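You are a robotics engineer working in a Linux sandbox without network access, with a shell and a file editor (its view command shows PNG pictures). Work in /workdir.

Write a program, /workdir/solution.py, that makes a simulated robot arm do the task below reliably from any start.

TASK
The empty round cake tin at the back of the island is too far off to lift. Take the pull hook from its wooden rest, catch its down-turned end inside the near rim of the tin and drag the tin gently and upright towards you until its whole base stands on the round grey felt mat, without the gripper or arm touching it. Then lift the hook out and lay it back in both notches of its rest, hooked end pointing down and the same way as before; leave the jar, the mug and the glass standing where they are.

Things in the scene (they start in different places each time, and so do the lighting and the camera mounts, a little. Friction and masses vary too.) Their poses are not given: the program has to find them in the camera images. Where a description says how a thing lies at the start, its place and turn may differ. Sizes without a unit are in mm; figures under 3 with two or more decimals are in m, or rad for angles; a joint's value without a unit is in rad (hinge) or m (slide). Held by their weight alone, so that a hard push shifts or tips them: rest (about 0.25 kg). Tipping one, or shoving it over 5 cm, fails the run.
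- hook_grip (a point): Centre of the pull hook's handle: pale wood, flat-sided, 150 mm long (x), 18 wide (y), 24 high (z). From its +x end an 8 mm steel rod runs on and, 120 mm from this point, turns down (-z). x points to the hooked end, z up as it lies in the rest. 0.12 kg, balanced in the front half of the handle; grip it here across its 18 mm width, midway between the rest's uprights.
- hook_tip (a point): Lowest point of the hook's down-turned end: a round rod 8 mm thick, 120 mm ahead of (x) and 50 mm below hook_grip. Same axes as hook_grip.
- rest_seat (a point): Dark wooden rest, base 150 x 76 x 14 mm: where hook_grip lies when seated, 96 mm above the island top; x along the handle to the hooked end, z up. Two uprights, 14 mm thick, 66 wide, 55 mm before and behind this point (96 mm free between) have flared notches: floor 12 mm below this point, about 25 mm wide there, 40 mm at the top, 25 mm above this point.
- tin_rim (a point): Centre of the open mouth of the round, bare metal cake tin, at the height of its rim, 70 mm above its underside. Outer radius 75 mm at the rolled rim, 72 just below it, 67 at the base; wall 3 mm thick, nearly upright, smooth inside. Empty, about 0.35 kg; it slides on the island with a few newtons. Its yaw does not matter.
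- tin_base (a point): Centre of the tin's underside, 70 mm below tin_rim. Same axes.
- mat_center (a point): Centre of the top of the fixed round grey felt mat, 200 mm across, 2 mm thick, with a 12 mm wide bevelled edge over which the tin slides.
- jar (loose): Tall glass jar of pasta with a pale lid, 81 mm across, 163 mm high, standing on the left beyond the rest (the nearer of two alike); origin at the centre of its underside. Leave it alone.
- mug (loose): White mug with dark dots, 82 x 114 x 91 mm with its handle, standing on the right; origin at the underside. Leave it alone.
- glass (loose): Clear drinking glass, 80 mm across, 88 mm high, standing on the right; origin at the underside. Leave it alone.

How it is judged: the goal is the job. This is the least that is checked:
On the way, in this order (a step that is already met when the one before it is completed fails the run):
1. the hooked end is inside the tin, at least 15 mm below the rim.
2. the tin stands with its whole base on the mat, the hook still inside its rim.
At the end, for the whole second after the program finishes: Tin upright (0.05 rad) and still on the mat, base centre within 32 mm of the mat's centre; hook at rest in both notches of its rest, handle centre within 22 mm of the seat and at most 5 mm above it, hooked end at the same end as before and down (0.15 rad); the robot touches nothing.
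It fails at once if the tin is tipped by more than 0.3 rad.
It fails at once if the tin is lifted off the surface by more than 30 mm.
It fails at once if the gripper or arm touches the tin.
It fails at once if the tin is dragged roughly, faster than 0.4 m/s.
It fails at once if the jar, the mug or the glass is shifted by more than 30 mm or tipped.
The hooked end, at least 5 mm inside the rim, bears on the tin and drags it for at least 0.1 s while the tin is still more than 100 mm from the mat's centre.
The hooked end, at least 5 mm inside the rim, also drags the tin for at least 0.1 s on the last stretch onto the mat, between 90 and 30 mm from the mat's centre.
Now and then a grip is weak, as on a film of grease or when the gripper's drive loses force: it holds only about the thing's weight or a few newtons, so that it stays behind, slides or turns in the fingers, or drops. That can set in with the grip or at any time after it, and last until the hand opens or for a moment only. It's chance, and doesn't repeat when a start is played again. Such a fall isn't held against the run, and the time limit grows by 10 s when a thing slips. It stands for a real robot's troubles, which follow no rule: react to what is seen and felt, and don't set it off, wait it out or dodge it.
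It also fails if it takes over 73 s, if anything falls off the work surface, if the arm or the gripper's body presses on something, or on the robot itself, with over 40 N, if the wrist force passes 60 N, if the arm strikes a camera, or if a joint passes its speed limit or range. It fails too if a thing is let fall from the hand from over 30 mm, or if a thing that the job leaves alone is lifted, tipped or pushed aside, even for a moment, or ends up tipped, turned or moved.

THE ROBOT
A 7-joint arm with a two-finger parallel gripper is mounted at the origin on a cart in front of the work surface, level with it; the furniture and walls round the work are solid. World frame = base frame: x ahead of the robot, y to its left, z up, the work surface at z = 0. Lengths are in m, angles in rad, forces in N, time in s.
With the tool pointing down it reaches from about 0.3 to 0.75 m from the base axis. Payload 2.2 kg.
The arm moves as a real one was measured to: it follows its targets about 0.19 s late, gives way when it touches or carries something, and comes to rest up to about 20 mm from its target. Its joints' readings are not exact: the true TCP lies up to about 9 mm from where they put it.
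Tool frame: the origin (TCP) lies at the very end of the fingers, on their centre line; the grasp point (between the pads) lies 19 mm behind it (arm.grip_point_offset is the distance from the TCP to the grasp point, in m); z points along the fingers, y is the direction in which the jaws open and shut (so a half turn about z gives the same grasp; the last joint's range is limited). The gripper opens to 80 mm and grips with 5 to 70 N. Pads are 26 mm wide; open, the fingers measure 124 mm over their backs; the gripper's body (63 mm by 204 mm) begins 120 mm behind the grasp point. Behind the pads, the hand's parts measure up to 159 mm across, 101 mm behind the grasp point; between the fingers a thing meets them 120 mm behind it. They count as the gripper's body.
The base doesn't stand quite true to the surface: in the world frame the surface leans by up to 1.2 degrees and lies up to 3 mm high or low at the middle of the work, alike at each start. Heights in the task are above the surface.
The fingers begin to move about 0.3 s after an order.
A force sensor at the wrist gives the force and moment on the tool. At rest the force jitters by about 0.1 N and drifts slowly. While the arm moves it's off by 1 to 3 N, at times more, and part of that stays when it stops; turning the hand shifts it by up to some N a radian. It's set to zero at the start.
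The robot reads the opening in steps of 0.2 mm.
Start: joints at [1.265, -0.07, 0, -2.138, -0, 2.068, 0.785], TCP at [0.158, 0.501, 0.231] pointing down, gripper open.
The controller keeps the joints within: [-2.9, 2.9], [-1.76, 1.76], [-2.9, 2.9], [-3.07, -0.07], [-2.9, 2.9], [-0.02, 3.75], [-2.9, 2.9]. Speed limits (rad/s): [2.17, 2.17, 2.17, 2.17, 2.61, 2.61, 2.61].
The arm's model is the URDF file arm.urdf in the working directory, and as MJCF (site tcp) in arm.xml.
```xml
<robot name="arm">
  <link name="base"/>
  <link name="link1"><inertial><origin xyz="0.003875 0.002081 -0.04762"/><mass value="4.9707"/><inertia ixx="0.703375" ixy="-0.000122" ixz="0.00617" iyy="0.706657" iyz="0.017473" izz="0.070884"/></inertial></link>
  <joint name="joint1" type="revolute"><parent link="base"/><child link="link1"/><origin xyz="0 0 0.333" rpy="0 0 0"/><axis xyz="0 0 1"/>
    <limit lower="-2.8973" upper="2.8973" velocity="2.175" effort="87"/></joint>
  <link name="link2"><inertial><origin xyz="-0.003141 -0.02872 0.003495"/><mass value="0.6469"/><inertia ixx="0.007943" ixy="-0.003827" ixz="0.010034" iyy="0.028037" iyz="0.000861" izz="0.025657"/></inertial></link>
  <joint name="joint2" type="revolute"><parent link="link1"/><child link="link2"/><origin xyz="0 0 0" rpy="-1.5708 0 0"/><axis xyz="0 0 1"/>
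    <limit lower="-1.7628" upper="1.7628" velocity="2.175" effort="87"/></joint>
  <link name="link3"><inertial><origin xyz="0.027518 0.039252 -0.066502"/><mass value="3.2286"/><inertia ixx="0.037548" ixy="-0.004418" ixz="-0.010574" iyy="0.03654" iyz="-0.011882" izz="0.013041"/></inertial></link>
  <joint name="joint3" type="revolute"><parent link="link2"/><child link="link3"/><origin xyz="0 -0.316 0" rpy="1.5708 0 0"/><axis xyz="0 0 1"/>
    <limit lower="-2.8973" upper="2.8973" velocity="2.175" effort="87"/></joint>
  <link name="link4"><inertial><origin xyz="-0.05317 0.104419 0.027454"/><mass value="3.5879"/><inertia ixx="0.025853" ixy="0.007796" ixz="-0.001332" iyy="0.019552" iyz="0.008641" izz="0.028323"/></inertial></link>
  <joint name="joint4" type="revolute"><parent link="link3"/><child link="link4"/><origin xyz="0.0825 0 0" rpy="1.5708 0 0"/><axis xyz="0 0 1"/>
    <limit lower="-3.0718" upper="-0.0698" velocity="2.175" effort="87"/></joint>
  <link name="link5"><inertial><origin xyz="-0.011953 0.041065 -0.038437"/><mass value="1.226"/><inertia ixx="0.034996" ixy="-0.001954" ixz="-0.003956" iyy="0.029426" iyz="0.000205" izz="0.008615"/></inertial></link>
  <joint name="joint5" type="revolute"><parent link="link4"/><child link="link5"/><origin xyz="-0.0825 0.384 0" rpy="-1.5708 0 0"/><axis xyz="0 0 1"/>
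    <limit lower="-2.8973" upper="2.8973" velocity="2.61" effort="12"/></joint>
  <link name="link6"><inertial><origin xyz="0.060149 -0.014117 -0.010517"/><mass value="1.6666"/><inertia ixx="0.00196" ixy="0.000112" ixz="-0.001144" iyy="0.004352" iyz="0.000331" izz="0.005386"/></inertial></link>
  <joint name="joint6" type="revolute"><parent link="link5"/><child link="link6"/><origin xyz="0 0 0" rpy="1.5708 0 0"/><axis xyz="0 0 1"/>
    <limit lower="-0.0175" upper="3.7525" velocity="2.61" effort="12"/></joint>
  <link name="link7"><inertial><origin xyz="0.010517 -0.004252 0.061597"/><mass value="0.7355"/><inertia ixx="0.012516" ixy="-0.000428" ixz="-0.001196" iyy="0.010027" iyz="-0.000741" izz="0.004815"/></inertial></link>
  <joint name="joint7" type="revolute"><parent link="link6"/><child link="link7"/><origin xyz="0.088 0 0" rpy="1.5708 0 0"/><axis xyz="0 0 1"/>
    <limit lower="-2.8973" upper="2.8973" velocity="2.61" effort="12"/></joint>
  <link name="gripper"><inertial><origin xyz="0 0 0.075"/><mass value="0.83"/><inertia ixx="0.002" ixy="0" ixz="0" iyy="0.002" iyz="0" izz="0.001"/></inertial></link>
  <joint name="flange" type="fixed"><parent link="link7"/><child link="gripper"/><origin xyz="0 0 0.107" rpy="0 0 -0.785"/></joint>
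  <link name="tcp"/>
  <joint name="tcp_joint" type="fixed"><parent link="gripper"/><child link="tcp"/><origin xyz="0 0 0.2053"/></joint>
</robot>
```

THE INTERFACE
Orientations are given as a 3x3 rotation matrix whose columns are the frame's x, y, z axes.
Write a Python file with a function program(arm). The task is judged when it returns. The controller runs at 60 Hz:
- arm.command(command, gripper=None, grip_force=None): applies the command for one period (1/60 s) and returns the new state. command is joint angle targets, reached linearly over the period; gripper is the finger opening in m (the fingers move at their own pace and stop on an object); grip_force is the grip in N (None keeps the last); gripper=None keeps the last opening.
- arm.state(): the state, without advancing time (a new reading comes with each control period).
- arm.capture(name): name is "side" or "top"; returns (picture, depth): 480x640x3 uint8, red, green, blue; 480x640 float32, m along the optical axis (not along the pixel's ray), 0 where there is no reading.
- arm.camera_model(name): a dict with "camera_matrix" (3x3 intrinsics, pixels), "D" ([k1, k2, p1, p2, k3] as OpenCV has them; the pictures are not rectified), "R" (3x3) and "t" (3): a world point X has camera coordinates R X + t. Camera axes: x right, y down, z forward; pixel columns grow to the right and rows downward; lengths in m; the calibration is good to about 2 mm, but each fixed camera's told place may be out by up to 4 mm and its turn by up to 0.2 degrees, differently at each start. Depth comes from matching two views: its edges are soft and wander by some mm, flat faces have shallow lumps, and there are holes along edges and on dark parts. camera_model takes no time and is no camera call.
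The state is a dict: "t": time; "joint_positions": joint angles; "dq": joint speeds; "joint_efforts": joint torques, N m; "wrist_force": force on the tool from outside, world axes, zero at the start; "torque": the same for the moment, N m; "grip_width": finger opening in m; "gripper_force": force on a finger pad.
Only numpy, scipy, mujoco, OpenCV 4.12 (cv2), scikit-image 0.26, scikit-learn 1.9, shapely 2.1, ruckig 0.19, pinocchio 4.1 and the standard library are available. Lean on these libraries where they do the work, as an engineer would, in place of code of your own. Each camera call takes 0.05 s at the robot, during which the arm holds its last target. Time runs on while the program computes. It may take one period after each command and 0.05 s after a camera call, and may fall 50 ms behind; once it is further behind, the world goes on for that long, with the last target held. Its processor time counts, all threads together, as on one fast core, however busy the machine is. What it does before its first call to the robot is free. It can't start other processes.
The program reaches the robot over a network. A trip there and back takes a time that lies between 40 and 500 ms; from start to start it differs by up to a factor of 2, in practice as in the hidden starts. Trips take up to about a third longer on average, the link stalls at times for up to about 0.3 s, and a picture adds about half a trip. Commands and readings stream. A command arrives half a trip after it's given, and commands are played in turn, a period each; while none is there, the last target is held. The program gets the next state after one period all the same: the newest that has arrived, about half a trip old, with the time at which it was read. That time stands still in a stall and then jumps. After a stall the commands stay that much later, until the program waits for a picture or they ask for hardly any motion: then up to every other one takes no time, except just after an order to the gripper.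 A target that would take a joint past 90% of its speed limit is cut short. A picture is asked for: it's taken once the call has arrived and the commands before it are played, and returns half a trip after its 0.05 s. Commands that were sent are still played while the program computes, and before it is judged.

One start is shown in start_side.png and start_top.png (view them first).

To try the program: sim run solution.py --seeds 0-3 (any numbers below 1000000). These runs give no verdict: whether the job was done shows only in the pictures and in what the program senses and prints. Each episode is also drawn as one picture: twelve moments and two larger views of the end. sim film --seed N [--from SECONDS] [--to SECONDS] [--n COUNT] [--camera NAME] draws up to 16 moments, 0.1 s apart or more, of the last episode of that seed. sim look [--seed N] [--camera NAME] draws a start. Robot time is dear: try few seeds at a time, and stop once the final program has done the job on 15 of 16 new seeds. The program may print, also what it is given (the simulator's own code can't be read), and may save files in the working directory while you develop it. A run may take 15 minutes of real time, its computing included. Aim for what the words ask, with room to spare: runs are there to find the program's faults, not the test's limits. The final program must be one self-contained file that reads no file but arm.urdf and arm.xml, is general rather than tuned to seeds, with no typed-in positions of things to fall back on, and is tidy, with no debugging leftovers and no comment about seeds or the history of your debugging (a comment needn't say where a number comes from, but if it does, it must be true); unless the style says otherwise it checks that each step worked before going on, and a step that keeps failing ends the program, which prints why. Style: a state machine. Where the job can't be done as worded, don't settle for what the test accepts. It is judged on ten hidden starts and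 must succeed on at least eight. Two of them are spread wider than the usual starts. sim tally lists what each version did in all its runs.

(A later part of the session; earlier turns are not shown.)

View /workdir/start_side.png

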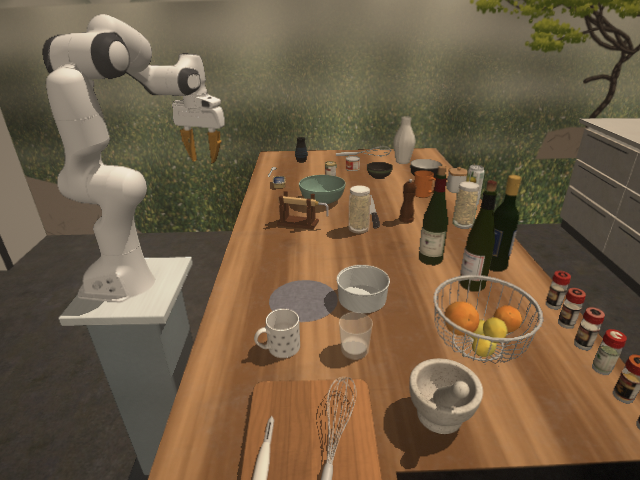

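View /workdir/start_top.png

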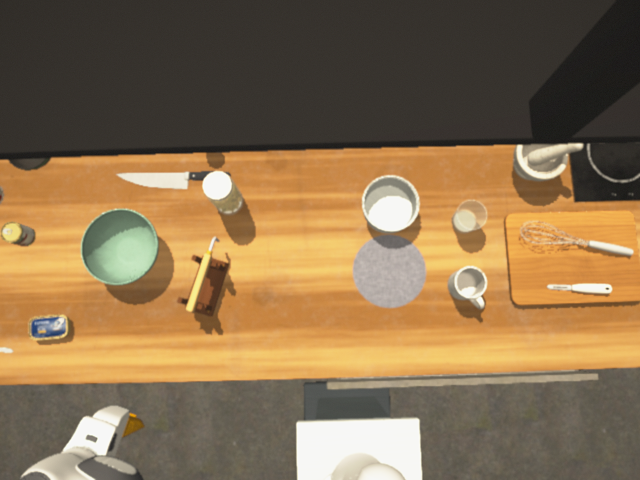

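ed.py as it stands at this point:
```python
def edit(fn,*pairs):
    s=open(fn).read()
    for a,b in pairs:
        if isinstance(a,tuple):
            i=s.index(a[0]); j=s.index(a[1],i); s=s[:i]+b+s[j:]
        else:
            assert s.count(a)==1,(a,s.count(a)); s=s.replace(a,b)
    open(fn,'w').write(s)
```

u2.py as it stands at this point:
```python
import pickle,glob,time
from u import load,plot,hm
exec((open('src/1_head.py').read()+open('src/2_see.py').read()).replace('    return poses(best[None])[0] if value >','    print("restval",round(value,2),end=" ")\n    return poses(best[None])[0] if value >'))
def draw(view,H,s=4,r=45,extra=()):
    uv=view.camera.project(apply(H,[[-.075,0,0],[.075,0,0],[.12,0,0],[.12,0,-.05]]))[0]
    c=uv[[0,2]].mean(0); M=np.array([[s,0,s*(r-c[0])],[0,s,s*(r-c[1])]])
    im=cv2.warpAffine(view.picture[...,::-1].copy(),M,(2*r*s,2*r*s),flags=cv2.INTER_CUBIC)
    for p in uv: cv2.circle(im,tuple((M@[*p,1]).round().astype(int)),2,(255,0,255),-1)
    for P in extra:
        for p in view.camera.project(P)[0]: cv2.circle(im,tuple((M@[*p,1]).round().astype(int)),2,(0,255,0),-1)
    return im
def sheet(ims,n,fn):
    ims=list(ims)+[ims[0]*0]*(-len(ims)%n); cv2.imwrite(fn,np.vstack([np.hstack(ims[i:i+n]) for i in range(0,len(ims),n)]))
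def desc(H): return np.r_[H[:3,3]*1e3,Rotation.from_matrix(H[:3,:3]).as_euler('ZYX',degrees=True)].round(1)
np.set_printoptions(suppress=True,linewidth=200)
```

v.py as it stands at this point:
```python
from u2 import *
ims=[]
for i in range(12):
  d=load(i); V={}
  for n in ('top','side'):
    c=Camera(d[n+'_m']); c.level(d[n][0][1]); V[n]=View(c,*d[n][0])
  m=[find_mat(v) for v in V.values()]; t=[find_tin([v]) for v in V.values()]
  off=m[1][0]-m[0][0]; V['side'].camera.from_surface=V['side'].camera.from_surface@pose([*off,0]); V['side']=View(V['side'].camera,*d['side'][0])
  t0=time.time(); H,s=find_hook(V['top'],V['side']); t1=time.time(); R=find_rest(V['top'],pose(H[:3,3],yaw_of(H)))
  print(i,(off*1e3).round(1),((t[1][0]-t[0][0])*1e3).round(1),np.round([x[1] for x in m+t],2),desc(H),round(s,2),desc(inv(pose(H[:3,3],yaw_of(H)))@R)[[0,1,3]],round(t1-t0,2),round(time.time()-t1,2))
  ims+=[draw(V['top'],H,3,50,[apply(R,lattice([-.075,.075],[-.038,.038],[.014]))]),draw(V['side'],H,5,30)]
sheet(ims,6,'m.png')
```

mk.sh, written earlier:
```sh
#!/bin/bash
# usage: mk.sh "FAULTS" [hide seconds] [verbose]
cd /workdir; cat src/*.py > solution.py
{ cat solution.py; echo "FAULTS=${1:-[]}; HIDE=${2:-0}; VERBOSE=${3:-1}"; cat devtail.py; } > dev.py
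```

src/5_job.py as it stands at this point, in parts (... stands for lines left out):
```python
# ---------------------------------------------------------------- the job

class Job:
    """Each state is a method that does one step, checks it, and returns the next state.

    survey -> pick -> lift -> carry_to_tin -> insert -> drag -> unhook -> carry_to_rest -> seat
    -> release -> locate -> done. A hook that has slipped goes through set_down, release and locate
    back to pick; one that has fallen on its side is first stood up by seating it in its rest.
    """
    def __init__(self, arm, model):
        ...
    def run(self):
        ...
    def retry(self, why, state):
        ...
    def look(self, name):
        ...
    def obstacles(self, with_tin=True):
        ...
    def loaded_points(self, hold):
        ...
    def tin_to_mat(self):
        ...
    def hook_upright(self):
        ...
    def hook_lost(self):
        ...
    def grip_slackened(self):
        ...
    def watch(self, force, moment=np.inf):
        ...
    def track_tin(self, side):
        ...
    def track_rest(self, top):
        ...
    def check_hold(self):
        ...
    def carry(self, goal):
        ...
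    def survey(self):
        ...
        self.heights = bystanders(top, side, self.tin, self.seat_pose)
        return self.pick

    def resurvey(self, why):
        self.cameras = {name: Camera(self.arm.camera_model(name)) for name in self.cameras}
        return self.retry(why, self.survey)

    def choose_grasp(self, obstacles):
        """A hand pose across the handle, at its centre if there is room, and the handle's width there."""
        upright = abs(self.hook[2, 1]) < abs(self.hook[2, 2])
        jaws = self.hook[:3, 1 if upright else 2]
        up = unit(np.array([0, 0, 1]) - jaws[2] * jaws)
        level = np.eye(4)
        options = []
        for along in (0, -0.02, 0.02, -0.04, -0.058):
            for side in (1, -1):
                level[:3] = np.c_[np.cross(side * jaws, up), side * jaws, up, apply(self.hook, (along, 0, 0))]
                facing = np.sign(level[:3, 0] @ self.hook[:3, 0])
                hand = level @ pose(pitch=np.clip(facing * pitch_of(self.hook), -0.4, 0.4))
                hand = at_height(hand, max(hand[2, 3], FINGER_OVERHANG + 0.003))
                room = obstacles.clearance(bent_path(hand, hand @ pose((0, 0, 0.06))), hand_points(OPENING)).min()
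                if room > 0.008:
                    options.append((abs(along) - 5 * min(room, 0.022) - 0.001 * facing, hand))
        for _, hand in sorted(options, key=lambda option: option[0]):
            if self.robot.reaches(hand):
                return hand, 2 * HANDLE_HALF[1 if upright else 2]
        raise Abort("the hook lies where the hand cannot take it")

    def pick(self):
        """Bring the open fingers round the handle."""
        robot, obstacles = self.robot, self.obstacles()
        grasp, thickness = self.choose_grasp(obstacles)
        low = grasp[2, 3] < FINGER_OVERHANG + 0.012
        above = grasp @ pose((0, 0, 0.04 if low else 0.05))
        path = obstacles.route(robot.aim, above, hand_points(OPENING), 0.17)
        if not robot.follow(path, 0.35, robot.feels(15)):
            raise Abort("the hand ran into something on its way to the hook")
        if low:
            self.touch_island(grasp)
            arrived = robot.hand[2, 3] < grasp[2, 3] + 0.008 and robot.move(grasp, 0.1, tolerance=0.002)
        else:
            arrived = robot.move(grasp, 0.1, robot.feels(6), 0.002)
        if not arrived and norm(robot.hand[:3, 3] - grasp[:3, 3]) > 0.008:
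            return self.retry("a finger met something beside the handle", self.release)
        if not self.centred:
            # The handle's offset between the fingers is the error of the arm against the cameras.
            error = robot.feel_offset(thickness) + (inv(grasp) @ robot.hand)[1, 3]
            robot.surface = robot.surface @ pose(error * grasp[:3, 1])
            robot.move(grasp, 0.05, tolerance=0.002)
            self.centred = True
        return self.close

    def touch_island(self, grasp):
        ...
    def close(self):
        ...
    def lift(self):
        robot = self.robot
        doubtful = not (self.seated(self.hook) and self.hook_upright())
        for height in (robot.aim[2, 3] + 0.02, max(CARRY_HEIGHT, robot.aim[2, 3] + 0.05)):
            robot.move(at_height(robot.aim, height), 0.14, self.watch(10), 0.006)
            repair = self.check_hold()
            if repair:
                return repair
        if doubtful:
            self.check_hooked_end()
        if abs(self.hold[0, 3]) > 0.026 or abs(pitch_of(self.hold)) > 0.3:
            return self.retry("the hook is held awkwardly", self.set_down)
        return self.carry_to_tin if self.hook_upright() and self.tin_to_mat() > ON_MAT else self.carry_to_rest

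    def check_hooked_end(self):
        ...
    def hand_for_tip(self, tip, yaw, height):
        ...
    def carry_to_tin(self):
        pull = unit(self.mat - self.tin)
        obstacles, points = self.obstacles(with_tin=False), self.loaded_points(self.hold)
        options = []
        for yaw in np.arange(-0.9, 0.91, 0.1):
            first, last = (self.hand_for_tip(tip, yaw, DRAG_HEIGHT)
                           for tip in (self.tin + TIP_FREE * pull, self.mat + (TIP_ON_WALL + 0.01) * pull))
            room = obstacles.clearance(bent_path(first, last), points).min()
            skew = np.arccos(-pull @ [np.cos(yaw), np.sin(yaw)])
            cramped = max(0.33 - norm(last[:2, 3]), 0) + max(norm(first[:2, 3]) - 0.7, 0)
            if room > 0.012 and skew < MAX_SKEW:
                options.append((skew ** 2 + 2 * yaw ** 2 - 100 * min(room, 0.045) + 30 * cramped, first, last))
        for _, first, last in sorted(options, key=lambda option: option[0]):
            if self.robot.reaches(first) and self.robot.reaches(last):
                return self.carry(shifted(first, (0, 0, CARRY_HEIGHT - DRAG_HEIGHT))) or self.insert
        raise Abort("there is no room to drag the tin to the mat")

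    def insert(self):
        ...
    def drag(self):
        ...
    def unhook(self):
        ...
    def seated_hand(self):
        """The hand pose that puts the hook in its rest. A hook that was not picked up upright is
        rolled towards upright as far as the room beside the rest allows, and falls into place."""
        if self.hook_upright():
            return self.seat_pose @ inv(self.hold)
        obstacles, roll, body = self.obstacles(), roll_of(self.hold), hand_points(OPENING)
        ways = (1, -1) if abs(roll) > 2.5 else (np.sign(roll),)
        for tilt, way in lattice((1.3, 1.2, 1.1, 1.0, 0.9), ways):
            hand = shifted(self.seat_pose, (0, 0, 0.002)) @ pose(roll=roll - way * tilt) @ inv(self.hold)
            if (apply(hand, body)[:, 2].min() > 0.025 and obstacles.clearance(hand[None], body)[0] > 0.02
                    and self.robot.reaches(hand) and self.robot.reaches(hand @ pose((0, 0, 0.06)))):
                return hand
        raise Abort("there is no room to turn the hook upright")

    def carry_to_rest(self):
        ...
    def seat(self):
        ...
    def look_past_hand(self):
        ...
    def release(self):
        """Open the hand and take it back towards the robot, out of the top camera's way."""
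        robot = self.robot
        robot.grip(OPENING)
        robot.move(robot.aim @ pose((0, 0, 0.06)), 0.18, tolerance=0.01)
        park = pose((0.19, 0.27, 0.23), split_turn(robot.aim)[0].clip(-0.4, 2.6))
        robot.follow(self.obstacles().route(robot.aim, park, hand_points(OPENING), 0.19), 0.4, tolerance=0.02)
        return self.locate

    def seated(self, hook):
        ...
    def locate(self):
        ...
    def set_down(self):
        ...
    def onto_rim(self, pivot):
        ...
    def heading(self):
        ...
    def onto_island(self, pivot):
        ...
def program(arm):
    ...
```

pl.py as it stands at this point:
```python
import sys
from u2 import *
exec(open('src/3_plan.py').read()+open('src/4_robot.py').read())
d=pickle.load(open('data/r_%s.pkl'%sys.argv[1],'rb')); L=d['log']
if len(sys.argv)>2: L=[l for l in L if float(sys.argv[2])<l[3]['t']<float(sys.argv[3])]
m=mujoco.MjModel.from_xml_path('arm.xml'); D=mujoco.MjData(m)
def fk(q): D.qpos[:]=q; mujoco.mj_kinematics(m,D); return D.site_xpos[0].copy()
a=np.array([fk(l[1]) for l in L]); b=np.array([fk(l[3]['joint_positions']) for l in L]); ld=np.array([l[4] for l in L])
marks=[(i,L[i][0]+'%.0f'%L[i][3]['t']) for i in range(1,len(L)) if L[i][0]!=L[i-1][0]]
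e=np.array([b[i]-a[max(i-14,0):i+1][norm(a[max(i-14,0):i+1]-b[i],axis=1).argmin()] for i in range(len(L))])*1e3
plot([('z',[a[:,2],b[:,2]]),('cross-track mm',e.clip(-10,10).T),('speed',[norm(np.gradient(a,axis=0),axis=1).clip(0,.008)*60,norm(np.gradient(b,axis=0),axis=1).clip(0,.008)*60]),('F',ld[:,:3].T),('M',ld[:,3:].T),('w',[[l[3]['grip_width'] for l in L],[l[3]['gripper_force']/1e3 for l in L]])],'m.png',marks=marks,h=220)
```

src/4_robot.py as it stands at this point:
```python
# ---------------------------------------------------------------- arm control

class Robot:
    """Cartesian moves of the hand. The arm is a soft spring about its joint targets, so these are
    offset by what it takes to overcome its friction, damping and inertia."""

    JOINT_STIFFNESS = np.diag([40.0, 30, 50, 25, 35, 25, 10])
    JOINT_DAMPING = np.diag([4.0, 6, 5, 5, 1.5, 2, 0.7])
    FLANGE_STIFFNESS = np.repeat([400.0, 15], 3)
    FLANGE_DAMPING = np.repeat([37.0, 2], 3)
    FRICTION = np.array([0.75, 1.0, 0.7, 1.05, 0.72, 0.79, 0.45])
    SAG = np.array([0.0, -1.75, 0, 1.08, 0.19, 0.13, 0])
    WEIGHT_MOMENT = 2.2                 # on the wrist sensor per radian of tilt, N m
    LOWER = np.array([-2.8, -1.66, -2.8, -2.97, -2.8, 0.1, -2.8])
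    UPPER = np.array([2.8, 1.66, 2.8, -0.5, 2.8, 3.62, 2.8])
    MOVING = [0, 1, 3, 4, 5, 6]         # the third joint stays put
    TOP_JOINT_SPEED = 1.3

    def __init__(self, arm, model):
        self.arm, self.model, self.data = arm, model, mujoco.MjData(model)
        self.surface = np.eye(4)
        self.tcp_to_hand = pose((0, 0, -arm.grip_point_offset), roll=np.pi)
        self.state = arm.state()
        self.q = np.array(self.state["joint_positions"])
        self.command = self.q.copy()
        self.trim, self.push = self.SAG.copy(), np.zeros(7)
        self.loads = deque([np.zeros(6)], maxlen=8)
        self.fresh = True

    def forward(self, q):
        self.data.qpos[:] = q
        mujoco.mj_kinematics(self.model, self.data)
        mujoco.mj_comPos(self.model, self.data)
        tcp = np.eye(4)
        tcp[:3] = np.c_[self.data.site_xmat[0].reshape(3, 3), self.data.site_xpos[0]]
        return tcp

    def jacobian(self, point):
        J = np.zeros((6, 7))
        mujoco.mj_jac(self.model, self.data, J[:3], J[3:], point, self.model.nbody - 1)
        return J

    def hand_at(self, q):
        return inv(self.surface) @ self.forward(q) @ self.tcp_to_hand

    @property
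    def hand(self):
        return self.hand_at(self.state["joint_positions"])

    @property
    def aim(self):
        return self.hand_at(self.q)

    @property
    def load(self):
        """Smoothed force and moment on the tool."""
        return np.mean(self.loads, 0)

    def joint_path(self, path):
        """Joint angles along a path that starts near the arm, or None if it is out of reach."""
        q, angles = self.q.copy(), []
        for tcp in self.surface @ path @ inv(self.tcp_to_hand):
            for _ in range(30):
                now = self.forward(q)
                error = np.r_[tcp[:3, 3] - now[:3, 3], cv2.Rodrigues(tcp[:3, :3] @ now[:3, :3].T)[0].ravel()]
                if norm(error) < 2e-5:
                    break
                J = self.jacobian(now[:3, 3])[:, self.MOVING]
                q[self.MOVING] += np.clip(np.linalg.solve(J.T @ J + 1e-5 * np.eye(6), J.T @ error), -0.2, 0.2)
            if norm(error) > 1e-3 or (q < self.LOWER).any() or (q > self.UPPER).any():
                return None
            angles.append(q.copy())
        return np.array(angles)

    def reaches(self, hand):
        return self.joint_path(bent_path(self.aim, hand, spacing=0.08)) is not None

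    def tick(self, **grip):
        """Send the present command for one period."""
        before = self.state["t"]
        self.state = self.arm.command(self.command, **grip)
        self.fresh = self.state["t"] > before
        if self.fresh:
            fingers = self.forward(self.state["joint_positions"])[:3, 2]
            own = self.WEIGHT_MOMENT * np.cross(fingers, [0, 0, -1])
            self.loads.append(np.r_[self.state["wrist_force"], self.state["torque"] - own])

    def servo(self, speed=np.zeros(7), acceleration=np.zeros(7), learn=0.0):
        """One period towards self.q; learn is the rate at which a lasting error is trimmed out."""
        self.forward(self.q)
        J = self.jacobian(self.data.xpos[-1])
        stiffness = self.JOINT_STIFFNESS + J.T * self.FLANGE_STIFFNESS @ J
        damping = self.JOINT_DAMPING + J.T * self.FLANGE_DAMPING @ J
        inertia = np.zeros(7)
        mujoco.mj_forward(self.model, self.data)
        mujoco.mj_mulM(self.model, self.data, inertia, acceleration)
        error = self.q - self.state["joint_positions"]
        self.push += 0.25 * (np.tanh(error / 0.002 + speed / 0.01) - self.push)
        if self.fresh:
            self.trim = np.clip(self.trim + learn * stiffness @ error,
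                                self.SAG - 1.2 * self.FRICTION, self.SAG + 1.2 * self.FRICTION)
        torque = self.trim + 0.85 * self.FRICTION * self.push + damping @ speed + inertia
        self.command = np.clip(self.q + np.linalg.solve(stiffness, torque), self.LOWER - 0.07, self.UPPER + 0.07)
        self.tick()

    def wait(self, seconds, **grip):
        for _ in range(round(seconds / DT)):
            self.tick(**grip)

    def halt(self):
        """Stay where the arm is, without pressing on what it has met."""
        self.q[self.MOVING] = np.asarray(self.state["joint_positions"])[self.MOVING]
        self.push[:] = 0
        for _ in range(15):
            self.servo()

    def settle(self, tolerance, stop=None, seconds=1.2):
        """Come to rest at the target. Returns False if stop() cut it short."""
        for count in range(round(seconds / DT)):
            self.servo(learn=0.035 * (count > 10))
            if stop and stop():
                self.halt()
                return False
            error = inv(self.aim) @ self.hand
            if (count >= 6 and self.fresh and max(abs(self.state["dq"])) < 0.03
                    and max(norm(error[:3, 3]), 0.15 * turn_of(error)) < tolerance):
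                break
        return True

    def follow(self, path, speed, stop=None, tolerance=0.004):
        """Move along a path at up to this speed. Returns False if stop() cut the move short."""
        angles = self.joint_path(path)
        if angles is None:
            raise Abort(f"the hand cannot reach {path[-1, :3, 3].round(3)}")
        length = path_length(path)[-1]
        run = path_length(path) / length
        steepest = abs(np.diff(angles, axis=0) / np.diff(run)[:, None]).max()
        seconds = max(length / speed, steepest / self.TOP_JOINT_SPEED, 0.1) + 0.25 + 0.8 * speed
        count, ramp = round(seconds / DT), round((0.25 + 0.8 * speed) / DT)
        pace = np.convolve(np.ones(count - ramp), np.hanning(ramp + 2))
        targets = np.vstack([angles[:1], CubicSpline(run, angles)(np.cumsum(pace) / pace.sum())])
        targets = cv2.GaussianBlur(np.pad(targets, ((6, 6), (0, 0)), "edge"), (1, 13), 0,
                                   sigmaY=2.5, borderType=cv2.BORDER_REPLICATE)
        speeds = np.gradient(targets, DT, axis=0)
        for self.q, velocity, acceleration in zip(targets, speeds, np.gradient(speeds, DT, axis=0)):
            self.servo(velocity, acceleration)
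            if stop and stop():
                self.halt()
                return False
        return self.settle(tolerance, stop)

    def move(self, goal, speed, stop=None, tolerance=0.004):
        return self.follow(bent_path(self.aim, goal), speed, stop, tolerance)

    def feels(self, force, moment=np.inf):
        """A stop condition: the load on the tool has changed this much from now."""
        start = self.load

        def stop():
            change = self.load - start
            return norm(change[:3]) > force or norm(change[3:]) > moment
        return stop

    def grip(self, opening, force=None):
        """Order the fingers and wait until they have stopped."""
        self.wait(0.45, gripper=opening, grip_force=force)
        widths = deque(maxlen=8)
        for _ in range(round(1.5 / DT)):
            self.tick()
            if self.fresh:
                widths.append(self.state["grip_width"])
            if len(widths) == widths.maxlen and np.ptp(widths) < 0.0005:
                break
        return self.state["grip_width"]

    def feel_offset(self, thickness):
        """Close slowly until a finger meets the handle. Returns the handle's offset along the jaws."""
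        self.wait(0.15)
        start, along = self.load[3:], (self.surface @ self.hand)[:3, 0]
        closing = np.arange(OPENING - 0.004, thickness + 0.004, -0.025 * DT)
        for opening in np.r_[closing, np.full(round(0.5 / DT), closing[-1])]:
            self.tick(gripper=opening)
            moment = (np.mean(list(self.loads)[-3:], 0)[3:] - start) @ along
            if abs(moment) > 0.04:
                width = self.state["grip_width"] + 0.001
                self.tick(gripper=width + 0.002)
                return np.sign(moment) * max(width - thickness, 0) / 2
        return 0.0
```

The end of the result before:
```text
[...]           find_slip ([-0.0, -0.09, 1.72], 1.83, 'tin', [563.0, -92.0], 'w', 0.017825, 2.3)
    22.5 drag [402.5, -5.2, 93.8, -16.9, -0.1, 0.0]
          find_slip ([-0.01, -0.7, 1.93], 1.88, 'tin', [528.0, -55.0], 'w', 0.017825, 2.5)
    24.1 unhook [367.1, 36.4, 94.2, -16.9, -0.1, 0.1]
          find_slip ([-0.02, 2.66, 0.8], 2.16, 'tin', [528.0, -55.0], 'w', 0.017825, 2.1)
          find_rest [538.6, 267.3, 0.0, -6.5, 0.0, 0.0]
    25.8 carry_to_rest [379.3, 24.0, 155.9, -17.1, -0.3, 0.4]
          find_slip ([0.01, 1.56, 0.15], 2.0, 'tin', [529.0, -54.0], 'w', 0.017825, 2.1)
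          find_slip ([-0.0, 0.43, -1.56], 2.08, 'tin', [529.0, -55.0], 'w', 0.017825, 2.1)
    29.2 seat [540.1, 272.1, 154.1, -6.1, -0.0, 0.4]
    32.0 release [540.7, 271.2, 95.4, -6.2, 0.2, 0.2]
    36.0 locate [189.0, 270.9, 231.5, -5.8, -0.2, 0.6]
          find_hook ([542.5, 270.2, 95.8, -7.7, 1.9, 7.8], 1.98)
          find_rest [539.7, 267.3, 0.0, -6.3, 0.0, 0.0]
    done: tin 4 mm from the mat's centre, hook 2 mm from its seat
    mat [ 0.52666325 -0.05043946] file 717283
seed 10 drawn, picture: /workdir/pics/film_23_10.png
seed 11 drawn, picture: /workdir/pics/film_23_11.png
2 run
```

```bash
cd /workdir; python - <<'E'
from ed import edit
edit('src/5_job.py',
(("    def choose_grasp(","    def pick(self):"),'''    def choose_grasp(self, obstacles):
        """A hand pose across the handle: at its centre and square to it, if there is room for that."""
        jaws = self.hook[:3, 1 if abs(self.hook[2, 1]) < abs(self.hook[2, 2]) else 2]
        up = unit(np.array([0, 0, 1]) - jaws[2] * jaws)
        level, options = np.eye(4), []
        for along, side, lean in lattice((0, -0.02, 0.02, -0.04, -0.058), (1, -1), (1, 0.5, 0)):
            level[:3] = np.c_[np.cross(side * jaws, up), side * jaws, up, apply(self.hook, (along, 0, 0))]
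            facing = np.sign(level[:3, 0] @ self.hook[:3, 0])
            hand = level @ pose(pitch=lean * np.clip(facing * pitch_of(self.hook), -0.4, 0.4))
            hand = at_height(hand, max(hand[2, 3], FINGER_OVERHANG + 0.003))
            room = obstacles.clearance(bent_path(hand, hand @ APPROACH), hand_points(OPENING)).min()
            if room > 0.008:
                options.append((abs(along) - 5 * min(room, 0.022) - 0.001 * facing - 0.01 * lean, hand))
        for _, hand in sorted(options, key=lambda option: option[0]):
            if self.robot.reaches(hand, hand @ APPROACH, at_height(hand, CARRY_HEIGHT)):
                return hand
        raise Abort("the hook lies where the hand cannot take it")

'''),
("grasp, thickness = self.choose_grasp(obstacles)","grasp = self.choose_grasp(obstacles)"),
('''        above = grasp @ pose((0, 0, 0.04 if low else 0.05))
        path = obstacles.route(robot.aim, above, hand''','''        path = obstacles.route(robot.aim, grasp @ APPROACH, hand'''),
("robot.feel_offset(thickness)","robot.feel_offset(2 * HANDLE_HALF[1])"),
("abs(pitch_of(self.hold)) > 0.3:","abs(pitch_of(self.hold)) > 0.45:"),
("self.robot.reaches(first) and self.robot.reaches(last)","self.robot.reaches(first, last)"),
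("self.robot.reaches(hand) and self.robot.reaches(hand @ pose((0, 0, 0.06)))","self.robot.reaches(hand, hand @ APPROACH)"),
("robot.aim @ pose((0, 0, 0.06)), 0.18","robot.aim @ APPROACH, 0.18"),
("class Job:","APPROACH = pose((0, 0, 0.052))      # from the grasp to where the fingertips are clear of the handle\n\n\nclass Job:"))
edit('src/4_robot.py',('''    def reaches(self, hand):
        return self.joint_path(bent_path(self.aim, hand, spacing=0.08)) is not None
''','''    def reaches(self, *hands):
        """Whether the arm can take each of these hand poses with its joints well within range."""
        paths = [self.joint_path(bent_path(self.aim, hand, spacing=0.08), np.inf) for hand in hands]
        return all(angles is not None and self.within_range(angles[-1], -0.05) for angles in paths)

    def within_range(self, q, allowance):
        return (q > self.LOWER - allowance).all() and (q < self.UPPER + allowance).all()
'''),("def joint_path(self, path):","def joint_path(self, path, allowance=0.0):"),
("or (q < self.LOWER).any() or (q > self.UPPER).any():","or not self.within_range(q, allowance):"),
("-2.97,","-2.99,"),("self.LOWER - 0.07, self.UPPER + 0.07","self.LOWER - 0.06, self.UPPER + 0.06"))
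E
./mk.sh "{10:('carry_to_tin',1.0,(0.01795,5.0),99),11:('drag',0.7,(0.01795,5.0),99),9:('carry_to_rest',.3,(0.04,5.0),.3)}" 99; sim run dev.py --seeds 8,10,11
```

```text
seed 8: ran (70.54 s, 1.97 s of it while the program computed)
  peaks (forces smoothed over 0.04 s; joint_speed as a share of its limit): {'wrist_N': 14.19, 'joint_speed': 0.54}
  printed:
          offset 3.2
       INJECT ('carry_to_rest', 0.3, (0.04, 5.0), 0.3) 27.41
          find_slip ([1.54, -77.34, -5.15], 0.95, 'tin', [610.0, 112.0], 'w', 0.03286, 0.0)
          find_slip ([1.5, -94.25, -3.39], 0.99, 'tin', [608.0, 112.0], 'w', 0.03286, 0.0)
    28.1 s: the hook has slipped in the fingers
    28.1 set_down [461.9, 110.2, 161.9, 23.0, -0.6, 0.1]
    28.8 release [469.6, 94.1, 165.4, 28.2, -1.1, -0.1]
    32.7 locate [187.9, 271.7, 235.0, 28.7, -1.0, 0.5]
          find_hook ([453.5, 109.8, 35.1, 34.3, -19.8, -90.3], 2.02)
          find_rest [421.3, 182.0, 0.0, -7.2, 0.0, 0.0]
    32.7 s: the hook has to be taken again
    32.7 pick [187.9, 271.7, 235.0, 28.7, -1.0, 0.5]
    39.7 close [423.3, 88.1, 20.2, 34.2, -0.1, -0.0]
    40.5 lift [423.0, 88.5, 21.7, 34.2, -0.1, -0.0]
          find_slip ([0.02, 0.8, -15.51], 1.86, 'tin', [609.0, 110.0], 'w', 0.02232, 8.1)
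          find_slip ([0.02, 0.55, -14.37], 1.95, 'tin', [608.0, 112.0], 'w', 0.02232, 8.1)
    41.3 s: the hook has slipped in the fingers
    41.3 set_down [422.8, 89.2, 40.4, 34.2, 0.0, 0.1]
    43.3 release [436.3, 10.3, 26.7, 34.4, 0.2, 0.1]
    47.3 locate [188.1, 268.9, 230.1, 34.7, -0.3, 0.1]
          find_hook ([467.5, 31.1, 38.4, 34.0, -22.3, -90.0], 2.1)
          find_rest [421.6, 183.8, 0.0, -7.2, 0.0, 0.0]
    47.3 s: the hook has to be taken again
    47.3 pick [188.1, 268.9, 230.1, 34.7, -0.3, 0.1]
    53.1 close [468.1, 32.5, 39.7, 34.0, -22.7, 0.3]
    53.9 lift [467.9, 31.3, 39.0, 34.0, -22.5, 0.1]
          find_slip ([-0.01, -1.41, -1.24], 2.11, 'tin', [611.0, 111.0], 'w', 0.02077, 45.0)
          find_slip ([-0.0, 2.95, -1.03], 2.11, 'tin', [609.0, 113.0], 'w', 0.02077, 45.0)
          roll -1.57 -> -1.57
    56.3 carry_to_rest [467.7, 31.6, 153.1, 34.2, -22.3, -0.1]
          find_slip ([-0.01, 2.05, -3.81], 2.02, 'tin', [609.0, 113.0], 'w', 0.02077, 45.0)
          find_slip ([-0.0, -0.77, -2.12], 1.86, 'tin', [608.0, 111.0], 'w', 0.02077, 45.0)
    63.6 seat [421.4, 181.3, 156.6, -7.2, -0.2, 74.3]
    67.1 release [422.6, 181.3, 97.6, -7.2, 0.1, 74.5]
    stopped: the hand cannot reach [0.19 0.27 0.23]
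    mat [0.60675855 0.11290354] file 823440
seed 10: stopped at 73.00 s: out of time (73.0 s, 2.05 s of it while the program computed)
  peaks (forces smoothed over 0.04 s; joint_speed as a share of its limit): {'wrist_N': 23.77, 'joint_speed': 0.57}
  printed:
          offset -7.7
       INJECT ('carry_to_tin', 1.0, (0.01795, 5.0), 99) 11.22
          find_slip ([0.05, 2.9, 0.69], 1.94, 'tin', [736.0, -74.0], 'w', 0.017825, 2.0)
          find_slip ([1.79, 23.47, -11.93], 1.64, 'tin', [736.0, -75.0], 'w', 0.01798, 3.0)
          find_slip ([1.8, -23.06, -15.01], 0.92, 'tin', [737.0, -75.0], 'w', 0.01798, 3.0)
    13.0 s: the hook has slipped in the fingers
    13.0 set_down [560.0, -19.5, 155.9, 2.2, -0.3, 0.1]
    19.4 release [373.3, -24.8, 30.0, -0.1, -0.0, 0.0]
    23.6 locate [188.4, 270.5, 228.9, 0.3, -0.3, 0.3]
          find_hook ([333.1, -26.3, 13.8, 178.5, 0.8, -176.5], 1.91)
          find_rest [441.0, 222.1, 0.0, 14.0, 0.0, 0.0]
    23.6 s: the hook has to be taken again
    23.6 pick [188.4, 270.5, 228.9, 0.3, -0.3, 0.3]
    31.9 close [332.4, -25.4, 20.7, 178.5, 0.2, -0.2]
    32.9 lift [332.8, -25.5, 21.2, 178.5, 0.3, -0.2]
          find_slip ([-0.03, 0.25, -2.11], 2.29, 'tin', [735.0, -75.0], 'w', 0.01581, 45.0)
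          find_slip ([-0.04, -0.47, -1.35], 2.34, 'tin', [737.0, -74.0], 'w', 0.01581, 45.0)
          roll -3.14 -> -3.14
    35.5 carry_to_rest [331.4, -23.4, 152.9, 178.7, 0.2, -0.4]
          find_slip ([-0.01, -1.26, 4.86], 1.46, 'tin', [735.0, -75.0], 'w', 0.01581, 45.0)
          find_slip ([-0.07, -1.97, -0.37], 1.68, 'tin', [735.0, -75.0], 'w', 0.01581, 45.0)
          find_slip ([0.01, -1.45, -1.24], 1.89, 'tin', [735.0, -75.0], 'w', 0.01581, 45.0)
    44.2 seat [442.4, 214.7, 157.9, 13.8, -0.3, 74.3]
    53.4 release [439.8, 228.7, 104.3, 14.7, -0.4, -74.8]
    57.9 locate [188.2, 261.2, 231.8, 15.3, 0.0, -1.3]
          find_hook ([433.4, 218.0, 94.7, 14.2, 0.8, 100.1], 2.26)
          find_rest [441.3, 219.9, 0.0, 13.5, 0.0, 0.0]
    57.9 s: the hook has to be taken again
    57.9 pick [188.2, 261.2, 231.8, 15.3, 0.0, -1.3]
    62.4 close [433.4, 217.3, 94.1, 14.1, 0.7, 0.0]
    63.2 lift [433.3, 217.7, 94.1, 14.2, 0.7, 0.0]
          find_slip ([-0.03, -0.97, -0.53], 1.68, 'tin', [737.0, -75.0], 'w', 0.0217, 45.0)
          find_slip ([-0.01, 2.8, -1.81], 1.69, 'tin', [736.0, -74.0], 'w', 0.0217, 45.0)
          roll 1.57 -> 1.57
    65.2 carry_to_rest [433.9, 219.7, 151.1, 14.3, 0.6, 0.2]
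          find_slip ([-0.01, 3.15, 0.42], 1.49, 'tin', [736.0, -75.0], 'w', 0.0217, 45.0)
    70.0 seat [441.2, 222.1, 157.0, 14.2, -0.2, -74.0]
    72.4 release [440.7, 221.6, 103.8, 14.3, -0.5, -74.9]
seed 11: ran (53.16 s, 1.6 s of it while the program computed)
  peaks (forces smoothed over 0.04 s; joint_speed as a share of its limit): {'wrist_N': 5.58, 'joint_speed': 0.54}
  printed:
          offset -3.5
       INJECT ('drag', 0.7, (0.01795, 5.0), 99) 17.15
          find_slip ([-0.01, 2.79, 1.84], 1.66, 'tin', [630.0, -151.0], 'w', 0.01798, 1.7)
    18.5 drag [465.8, -66.4, 90.9, -17.0, 0.1, -0.1]
          find_slip ([-0.01, 0.32, 1.41], 1.81, 'tin', [598.0, -122.0], 'w', 0.01798, 1.8)
    20.0 drag [432.5, -35.0, 91.5, -17.0, 0.1, -0.1]
          find_slip ([-0.01, 0.2, 0.48], 1.81, 'tin', [559.0, -90.0], 'w', 0.01798, 1.7)
    21.6 drag [397.6, -0.9, 91.8, -17.0, 0.2, -0.1]
          find_slip ([0.01, -1.74, 1.55], 1.82, 'tin', [526.0, -53.0], 'w', 0.01798, 2.0)
    23.1 unhook [368.1, 39.1, 92.3, -17.1, 0.2, -0.1]
          find_slip ([0.27, 6.23, -14.03], 1.94, 'tin', [528.0, -54.0], 'w', 0.01798, 0.9)
          find_slip ([0.25, 5.99, -15.13], 1.97, 'tin', [526.0, -54.0], 'w', 0.01798, 0.9)
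    24.8 s: the hook has slipped in the fingers
    24.8 set_down [380.3, 25.9, 154.4, -17.2, -0.1, 0.2]
    27.4 release [371.0, 23.0, 70.6, -17.1, -0.5, 0.3]
    31.4 locate [188.7, 269.3, 230.3, -16.9, -0.2, 0.3]
          find_hook ([365.5, 21.3, 37.7, -17.0, -21.2, -6.8], 1.81)
          find_rest [539.1, 266.8, 0.0, -8.3, 0.0, 0.0]
    31.4 s: the hook has to be taken again
    31.4 pick [188.7, 269.3, 230.3, -16.9, -0.2, 0.3]
    35.9 close [365.8, 20.7, 39.6, -17.1, -0.1, 0.0]
    36.8 lift [365.4, 21.1, 37.9, -17.0, -0.0, -0.0]
          find_slip ([0.01, -1.37, -1.45], 1.87, 'tin', [527.0, -54.0], 'w', 0.015965, 44.8)
          find_slip ([-0.02, 3.39, -1.3], 2.27, 'tin', [527.0, -54.0], 'w', 0.015965, 44.8)
          roll 0.0 -> 0.0
    39.2 carry_to_rest [365.8, 23.0, 153.2, -16.6, -0.0, 0.2]
          find_slip ([0.01, 1.85, -0.5], 1.92, 'tin', [526.0, -54.0], 'w', 0.015965, 44.8)
          find_slip ([0.01, 1.23, -2.11], 2.17, 'tin', [528.0, -54.0], 'w', 0.015965, 44.8)
    43.3 seat [542.7, 271.0, 151.7, -6.2, 20.8, 0.0]
    45.9 release [540.8, 270.0, 100.9, -6.7, 21.3, -0.2]
    51.0 locate [188.5, 269.3, 231.8, -6.6, 0.1, 0.2]
          find_hook ([541.5, 273.1, 96.9, -6.9, -0.0, 5.1], 2.02)
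          find_rest [540.9, 267.3, 0.0, -6.5, 0.0, 0.0]
    done: tin 6 mm from the mat's centre, hook 3 mm from its seat
    mat [ 0.52666325 -0.05043946] file 717283
seed 8 drawn, picture: /workdir/pics/film_26_8.png
seed 10 drawn, picture: /workdir/pics/film_26_10.png
seed 11 drawn, picture: /workdir/pics/film_26_11.png
3 run
```

```bash
cd /workdir; python pl.py 823440 28 70; sim film --seed 10 --from 12 --to 20.5 --n 12
```

View /workdir/m.png

View /workdir/pics/film_26_8.png

```text
picture: /workdir/pics/part_1_10.png
```

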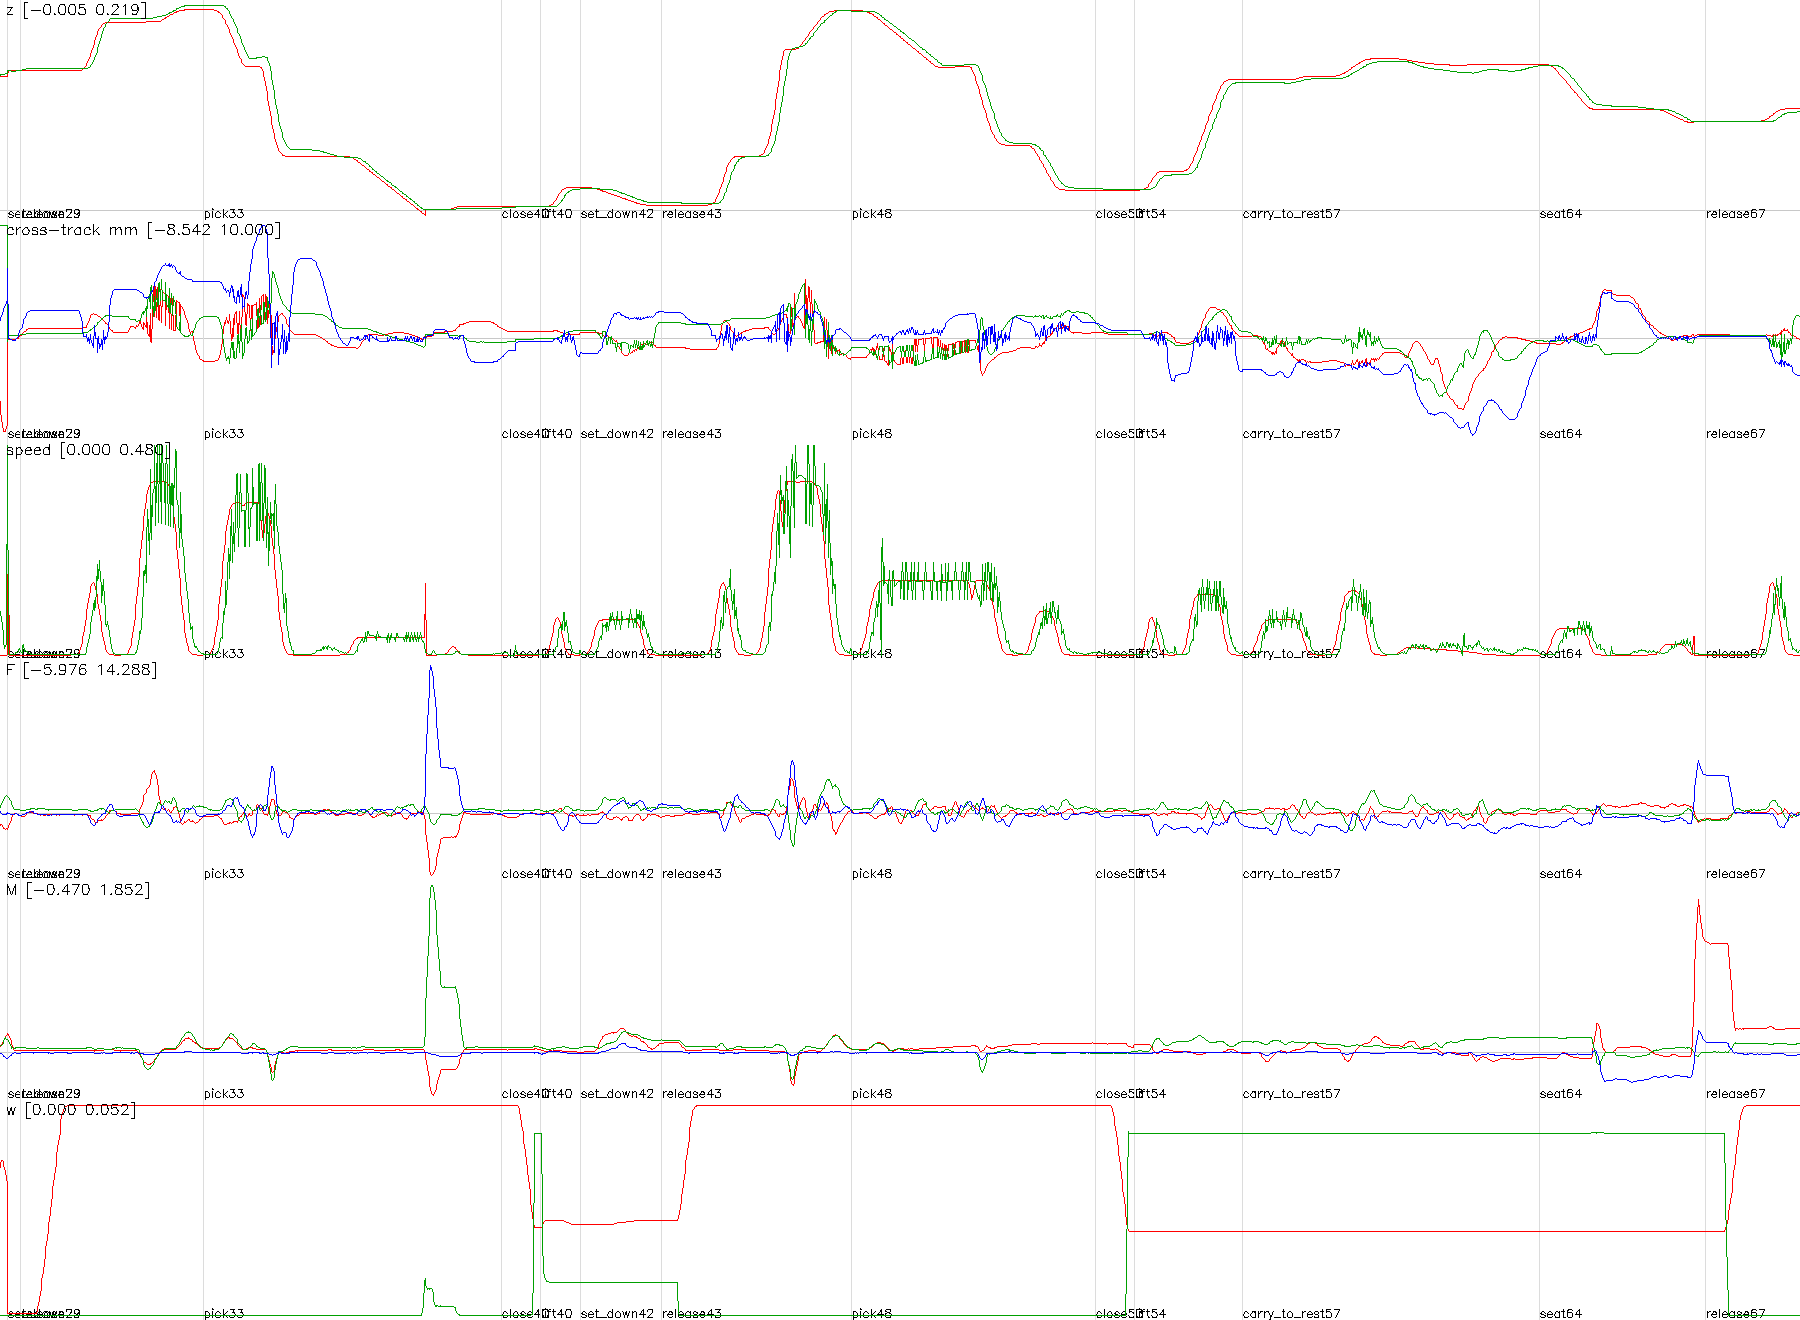

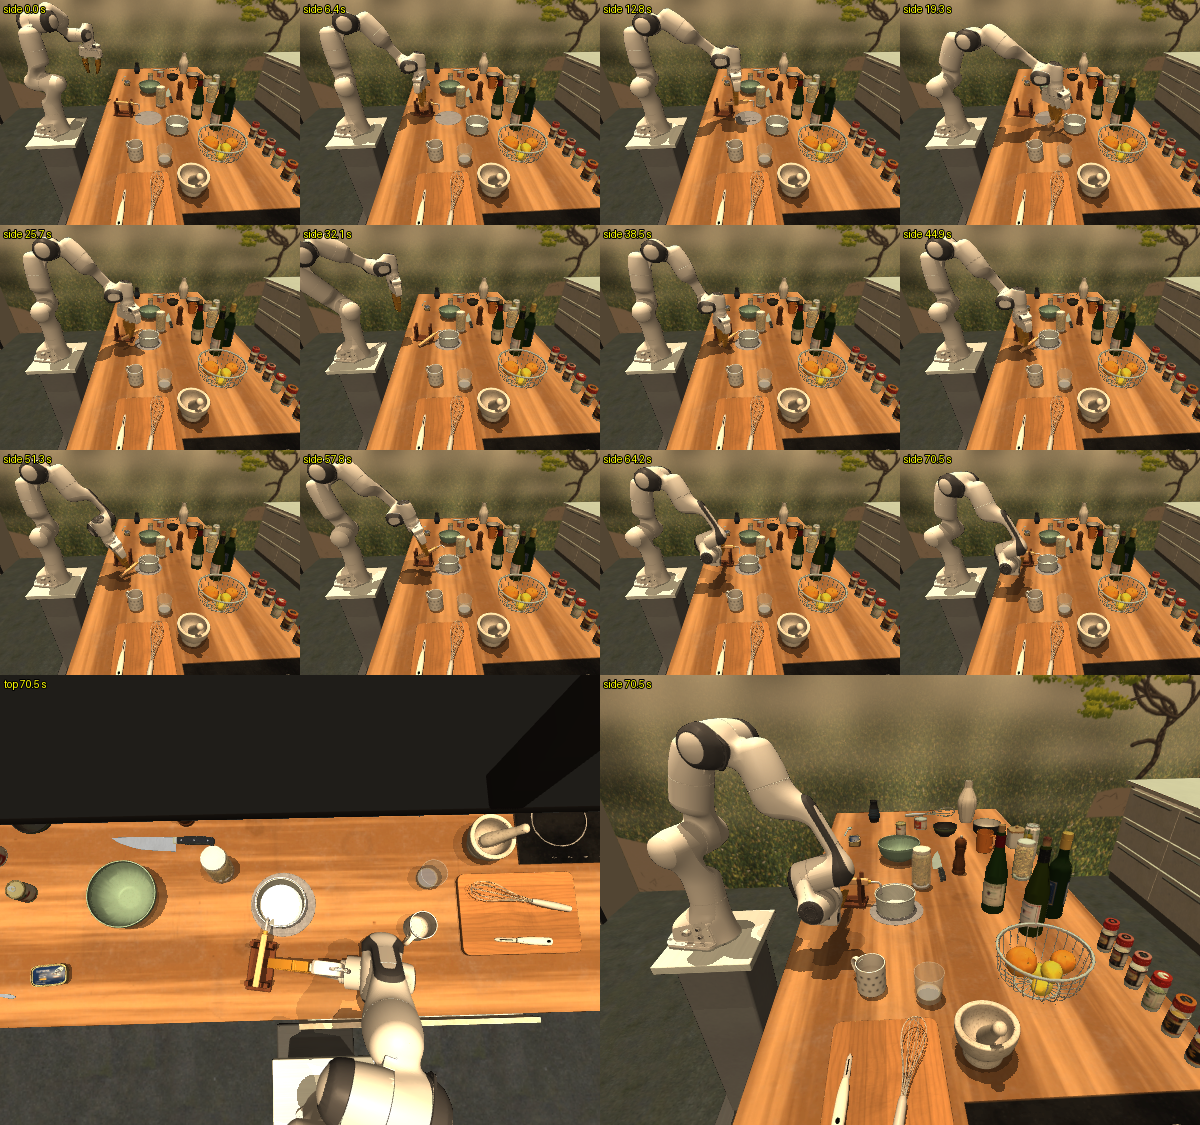

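```bash
cd /workdir; cat > v.py <<'E'
from u2 import *
import os
from scipy.ndimage import gaussian_filter1d as gf, minimum_filter1d as mf
m=mujoco.MjModel.from_xml_path('arm.xml'); D=mujoco.MjData(m)
allA=[[] for _ in range(7)];ally=[[] for _ in range(7)]
for f in glob.glob('data/r_*.pkl'):
  try: L=pickle.load(open(f,'rb'))['log']
  except Exception: os.remove(f); continue
  c=np.array([l[2] for l in L]); q=np.array([l[3]['joint_positions'] for l in L]); dq=np.array([l[3]['dq'] for l in L]); t=np.array([l[3]['t'] for l in L]); tau=np.array([l[3]['joint_efforts'] for l in L])
  F=np.array([l[4] for l in L]); held=np.array([(l[3]['grip_width']<.025)*(l[0] not in('pick','close','release')) for l in L]); tag=np.array([l[0] for l in L])
  ddq=gf(dq,2,axis=0,order=1)*60; ok=(mf((abs(np.diff(t,prepend=0)-1/60)<.012)*1,20)>0)&(abs(ddq).max(1)<1)&(tag!='drag')&(norm(F[:,:3],axis=1)<2.5)
  for i in np.flatnonzero(ok):
    D.qpos[:]=q[i]; D.qvel[:]=0; mujoco.mj_forward(m,D); J=np.zeros((6,7)); mujoco.mj_jacSite(m,D,J[:3],J[3:],0); Jf=np.zeros((6,7)); mujoco.mj_jac(m,D,Jf[:3],Jf[3:],D.xpos[-1],m.nbody-1)
    Ma=np.zeros(7); mujoco.mj_mulM(m,D,Ma,ddq[i]); r=tau[i]-D.qfrc_bias-Ma-held[i]*1.2*J[2]
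    for j in range(7):
      if abs(dq[i,j])>.02: allA[j].append([np.sign(dq[i,j]),dq[i,j],1,Jf[2,j],np.sign(dq[i,j])*abs(D.qfrc_bias[j])]); ally[j].append(r[j])
for j in range(7):
  if len(ally[j])<20: continue
  A=np.array(allA[j]);y=np.array(ally[j])
  for cols in ([0,2],[0,1,2,3,4]):
    x=np.linalg.lstsq(A[:,cols],y,rcond=1e-3)[0]; print(j,len(y),x.round(3),(A[:,cols]@x-y).std().round(3),end=' | ')
  print()
E
python v.py
```

```text
0 1432 [ 0.713 -0.304] 0.302 | 0 1432 [ 0.995 -0.862 -0.328  0.     0.   ] 0.256 | 
1 3022 [ 1.097 -1.812] 0.421 | 1 3022 [ 0.888 -0.224  0.186  4.07   0.011] 0.245 | 
2 22 [ 0.124 -0.838] 0.043 | 2 22 [ 0.2   -2.343 -0.836  0.044 -0.027] 0.042 | 
3 2361 [0.86  0.422] 0.269 | 3 2361 [ 0.829  0.203 -1.459  4.489  0.002] 0.171 | 
4 489 [0.686 0.17 ] 0.097 | 4 489 [ 0.707 -0.025  0.166  3.455 -0.052] 0.084 | 
5 2691 [0.851 0.004] 0.105 | 5 2691 [ 0.857 -0.099 -0.265  3.097  0.001] 0.068 | 
6 1520 [ 0.442 -0.005] 0.032 | 6 1520 [ 0.447 -0.015 -0.005 -0.     0.031] 0.031 |
```

```bash
cd /workdir; python - <<'E'
s=open('v.py').read()
s=s.replace("r=tau[i]-D.qfrc_bias-Ma-held[i]*1.2*J[2]","Kk=np.diag([40.,30,50,25,35,25,10])+Jf.T*np.repeat([400.,15],3)@Jf; Dd=np.diag([4.,6,5,5,1.5,2,.7])+Jf.T*np.repeat([37.,2],3)@Jf; r=Kk@((c[i-8]+c[i-9])/2-q[i])-Dd@dq[i]-Ma-held[i]*1.2*J[2]").replace("(abs(ddq).max(1)<1)","(abs(ddq).max(1)<1)&(abs(dq).max(1)<.25)").replace("([0,2],[0,1,2,3,4])","([0,2],[0,2,3],[0,1,2,3])")
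open('v.py','w').write(s)
E
python v.py
```

```text
0 268 [ 0.797 -0.049] 0.456 | 0 268 [ 0.797 -0.049  0.   ] 0.456 | 0 268 [ 0.741  0.939 -0.026  0.   ] 0.453 | 
1 1642 [ 1.331 -1.373] 0.835 | 1 1642 [1.378 0.213 3.075] 0.794 | 1 1642 [1.258 1.367 0.169 2.991] 0.791 | 
3 970 [0.993 0.51 ] 0.784 | 3 970 [ 1.183 -2.024  6.374] 0.716 | 3 970 [ 0.948  4.793 -2.035  6.36 ] 0.707 | 
4 153 [0.759 0.179] 0.15 | 4 153 [0.75  0.165 2.1  ] 0.146 | 4 153 [0.693 1.665 0.166 2.181] 0.145 | 
5 1484 [0.889 0.05 ] 0.17 | 5 1484 [ 0.875 -0.19   2.934] 0.146 | 5 1484 [ 0.833  0.368 -0.196  3.02 ] 0.144 | 
6 324 [0.44  0.122] 0.086 | 6 324 [ 0.44   0.122 -0.   ] 0.086 | 6 324 [0.433 0.092 0.125 0.   ] 0.086 |
```

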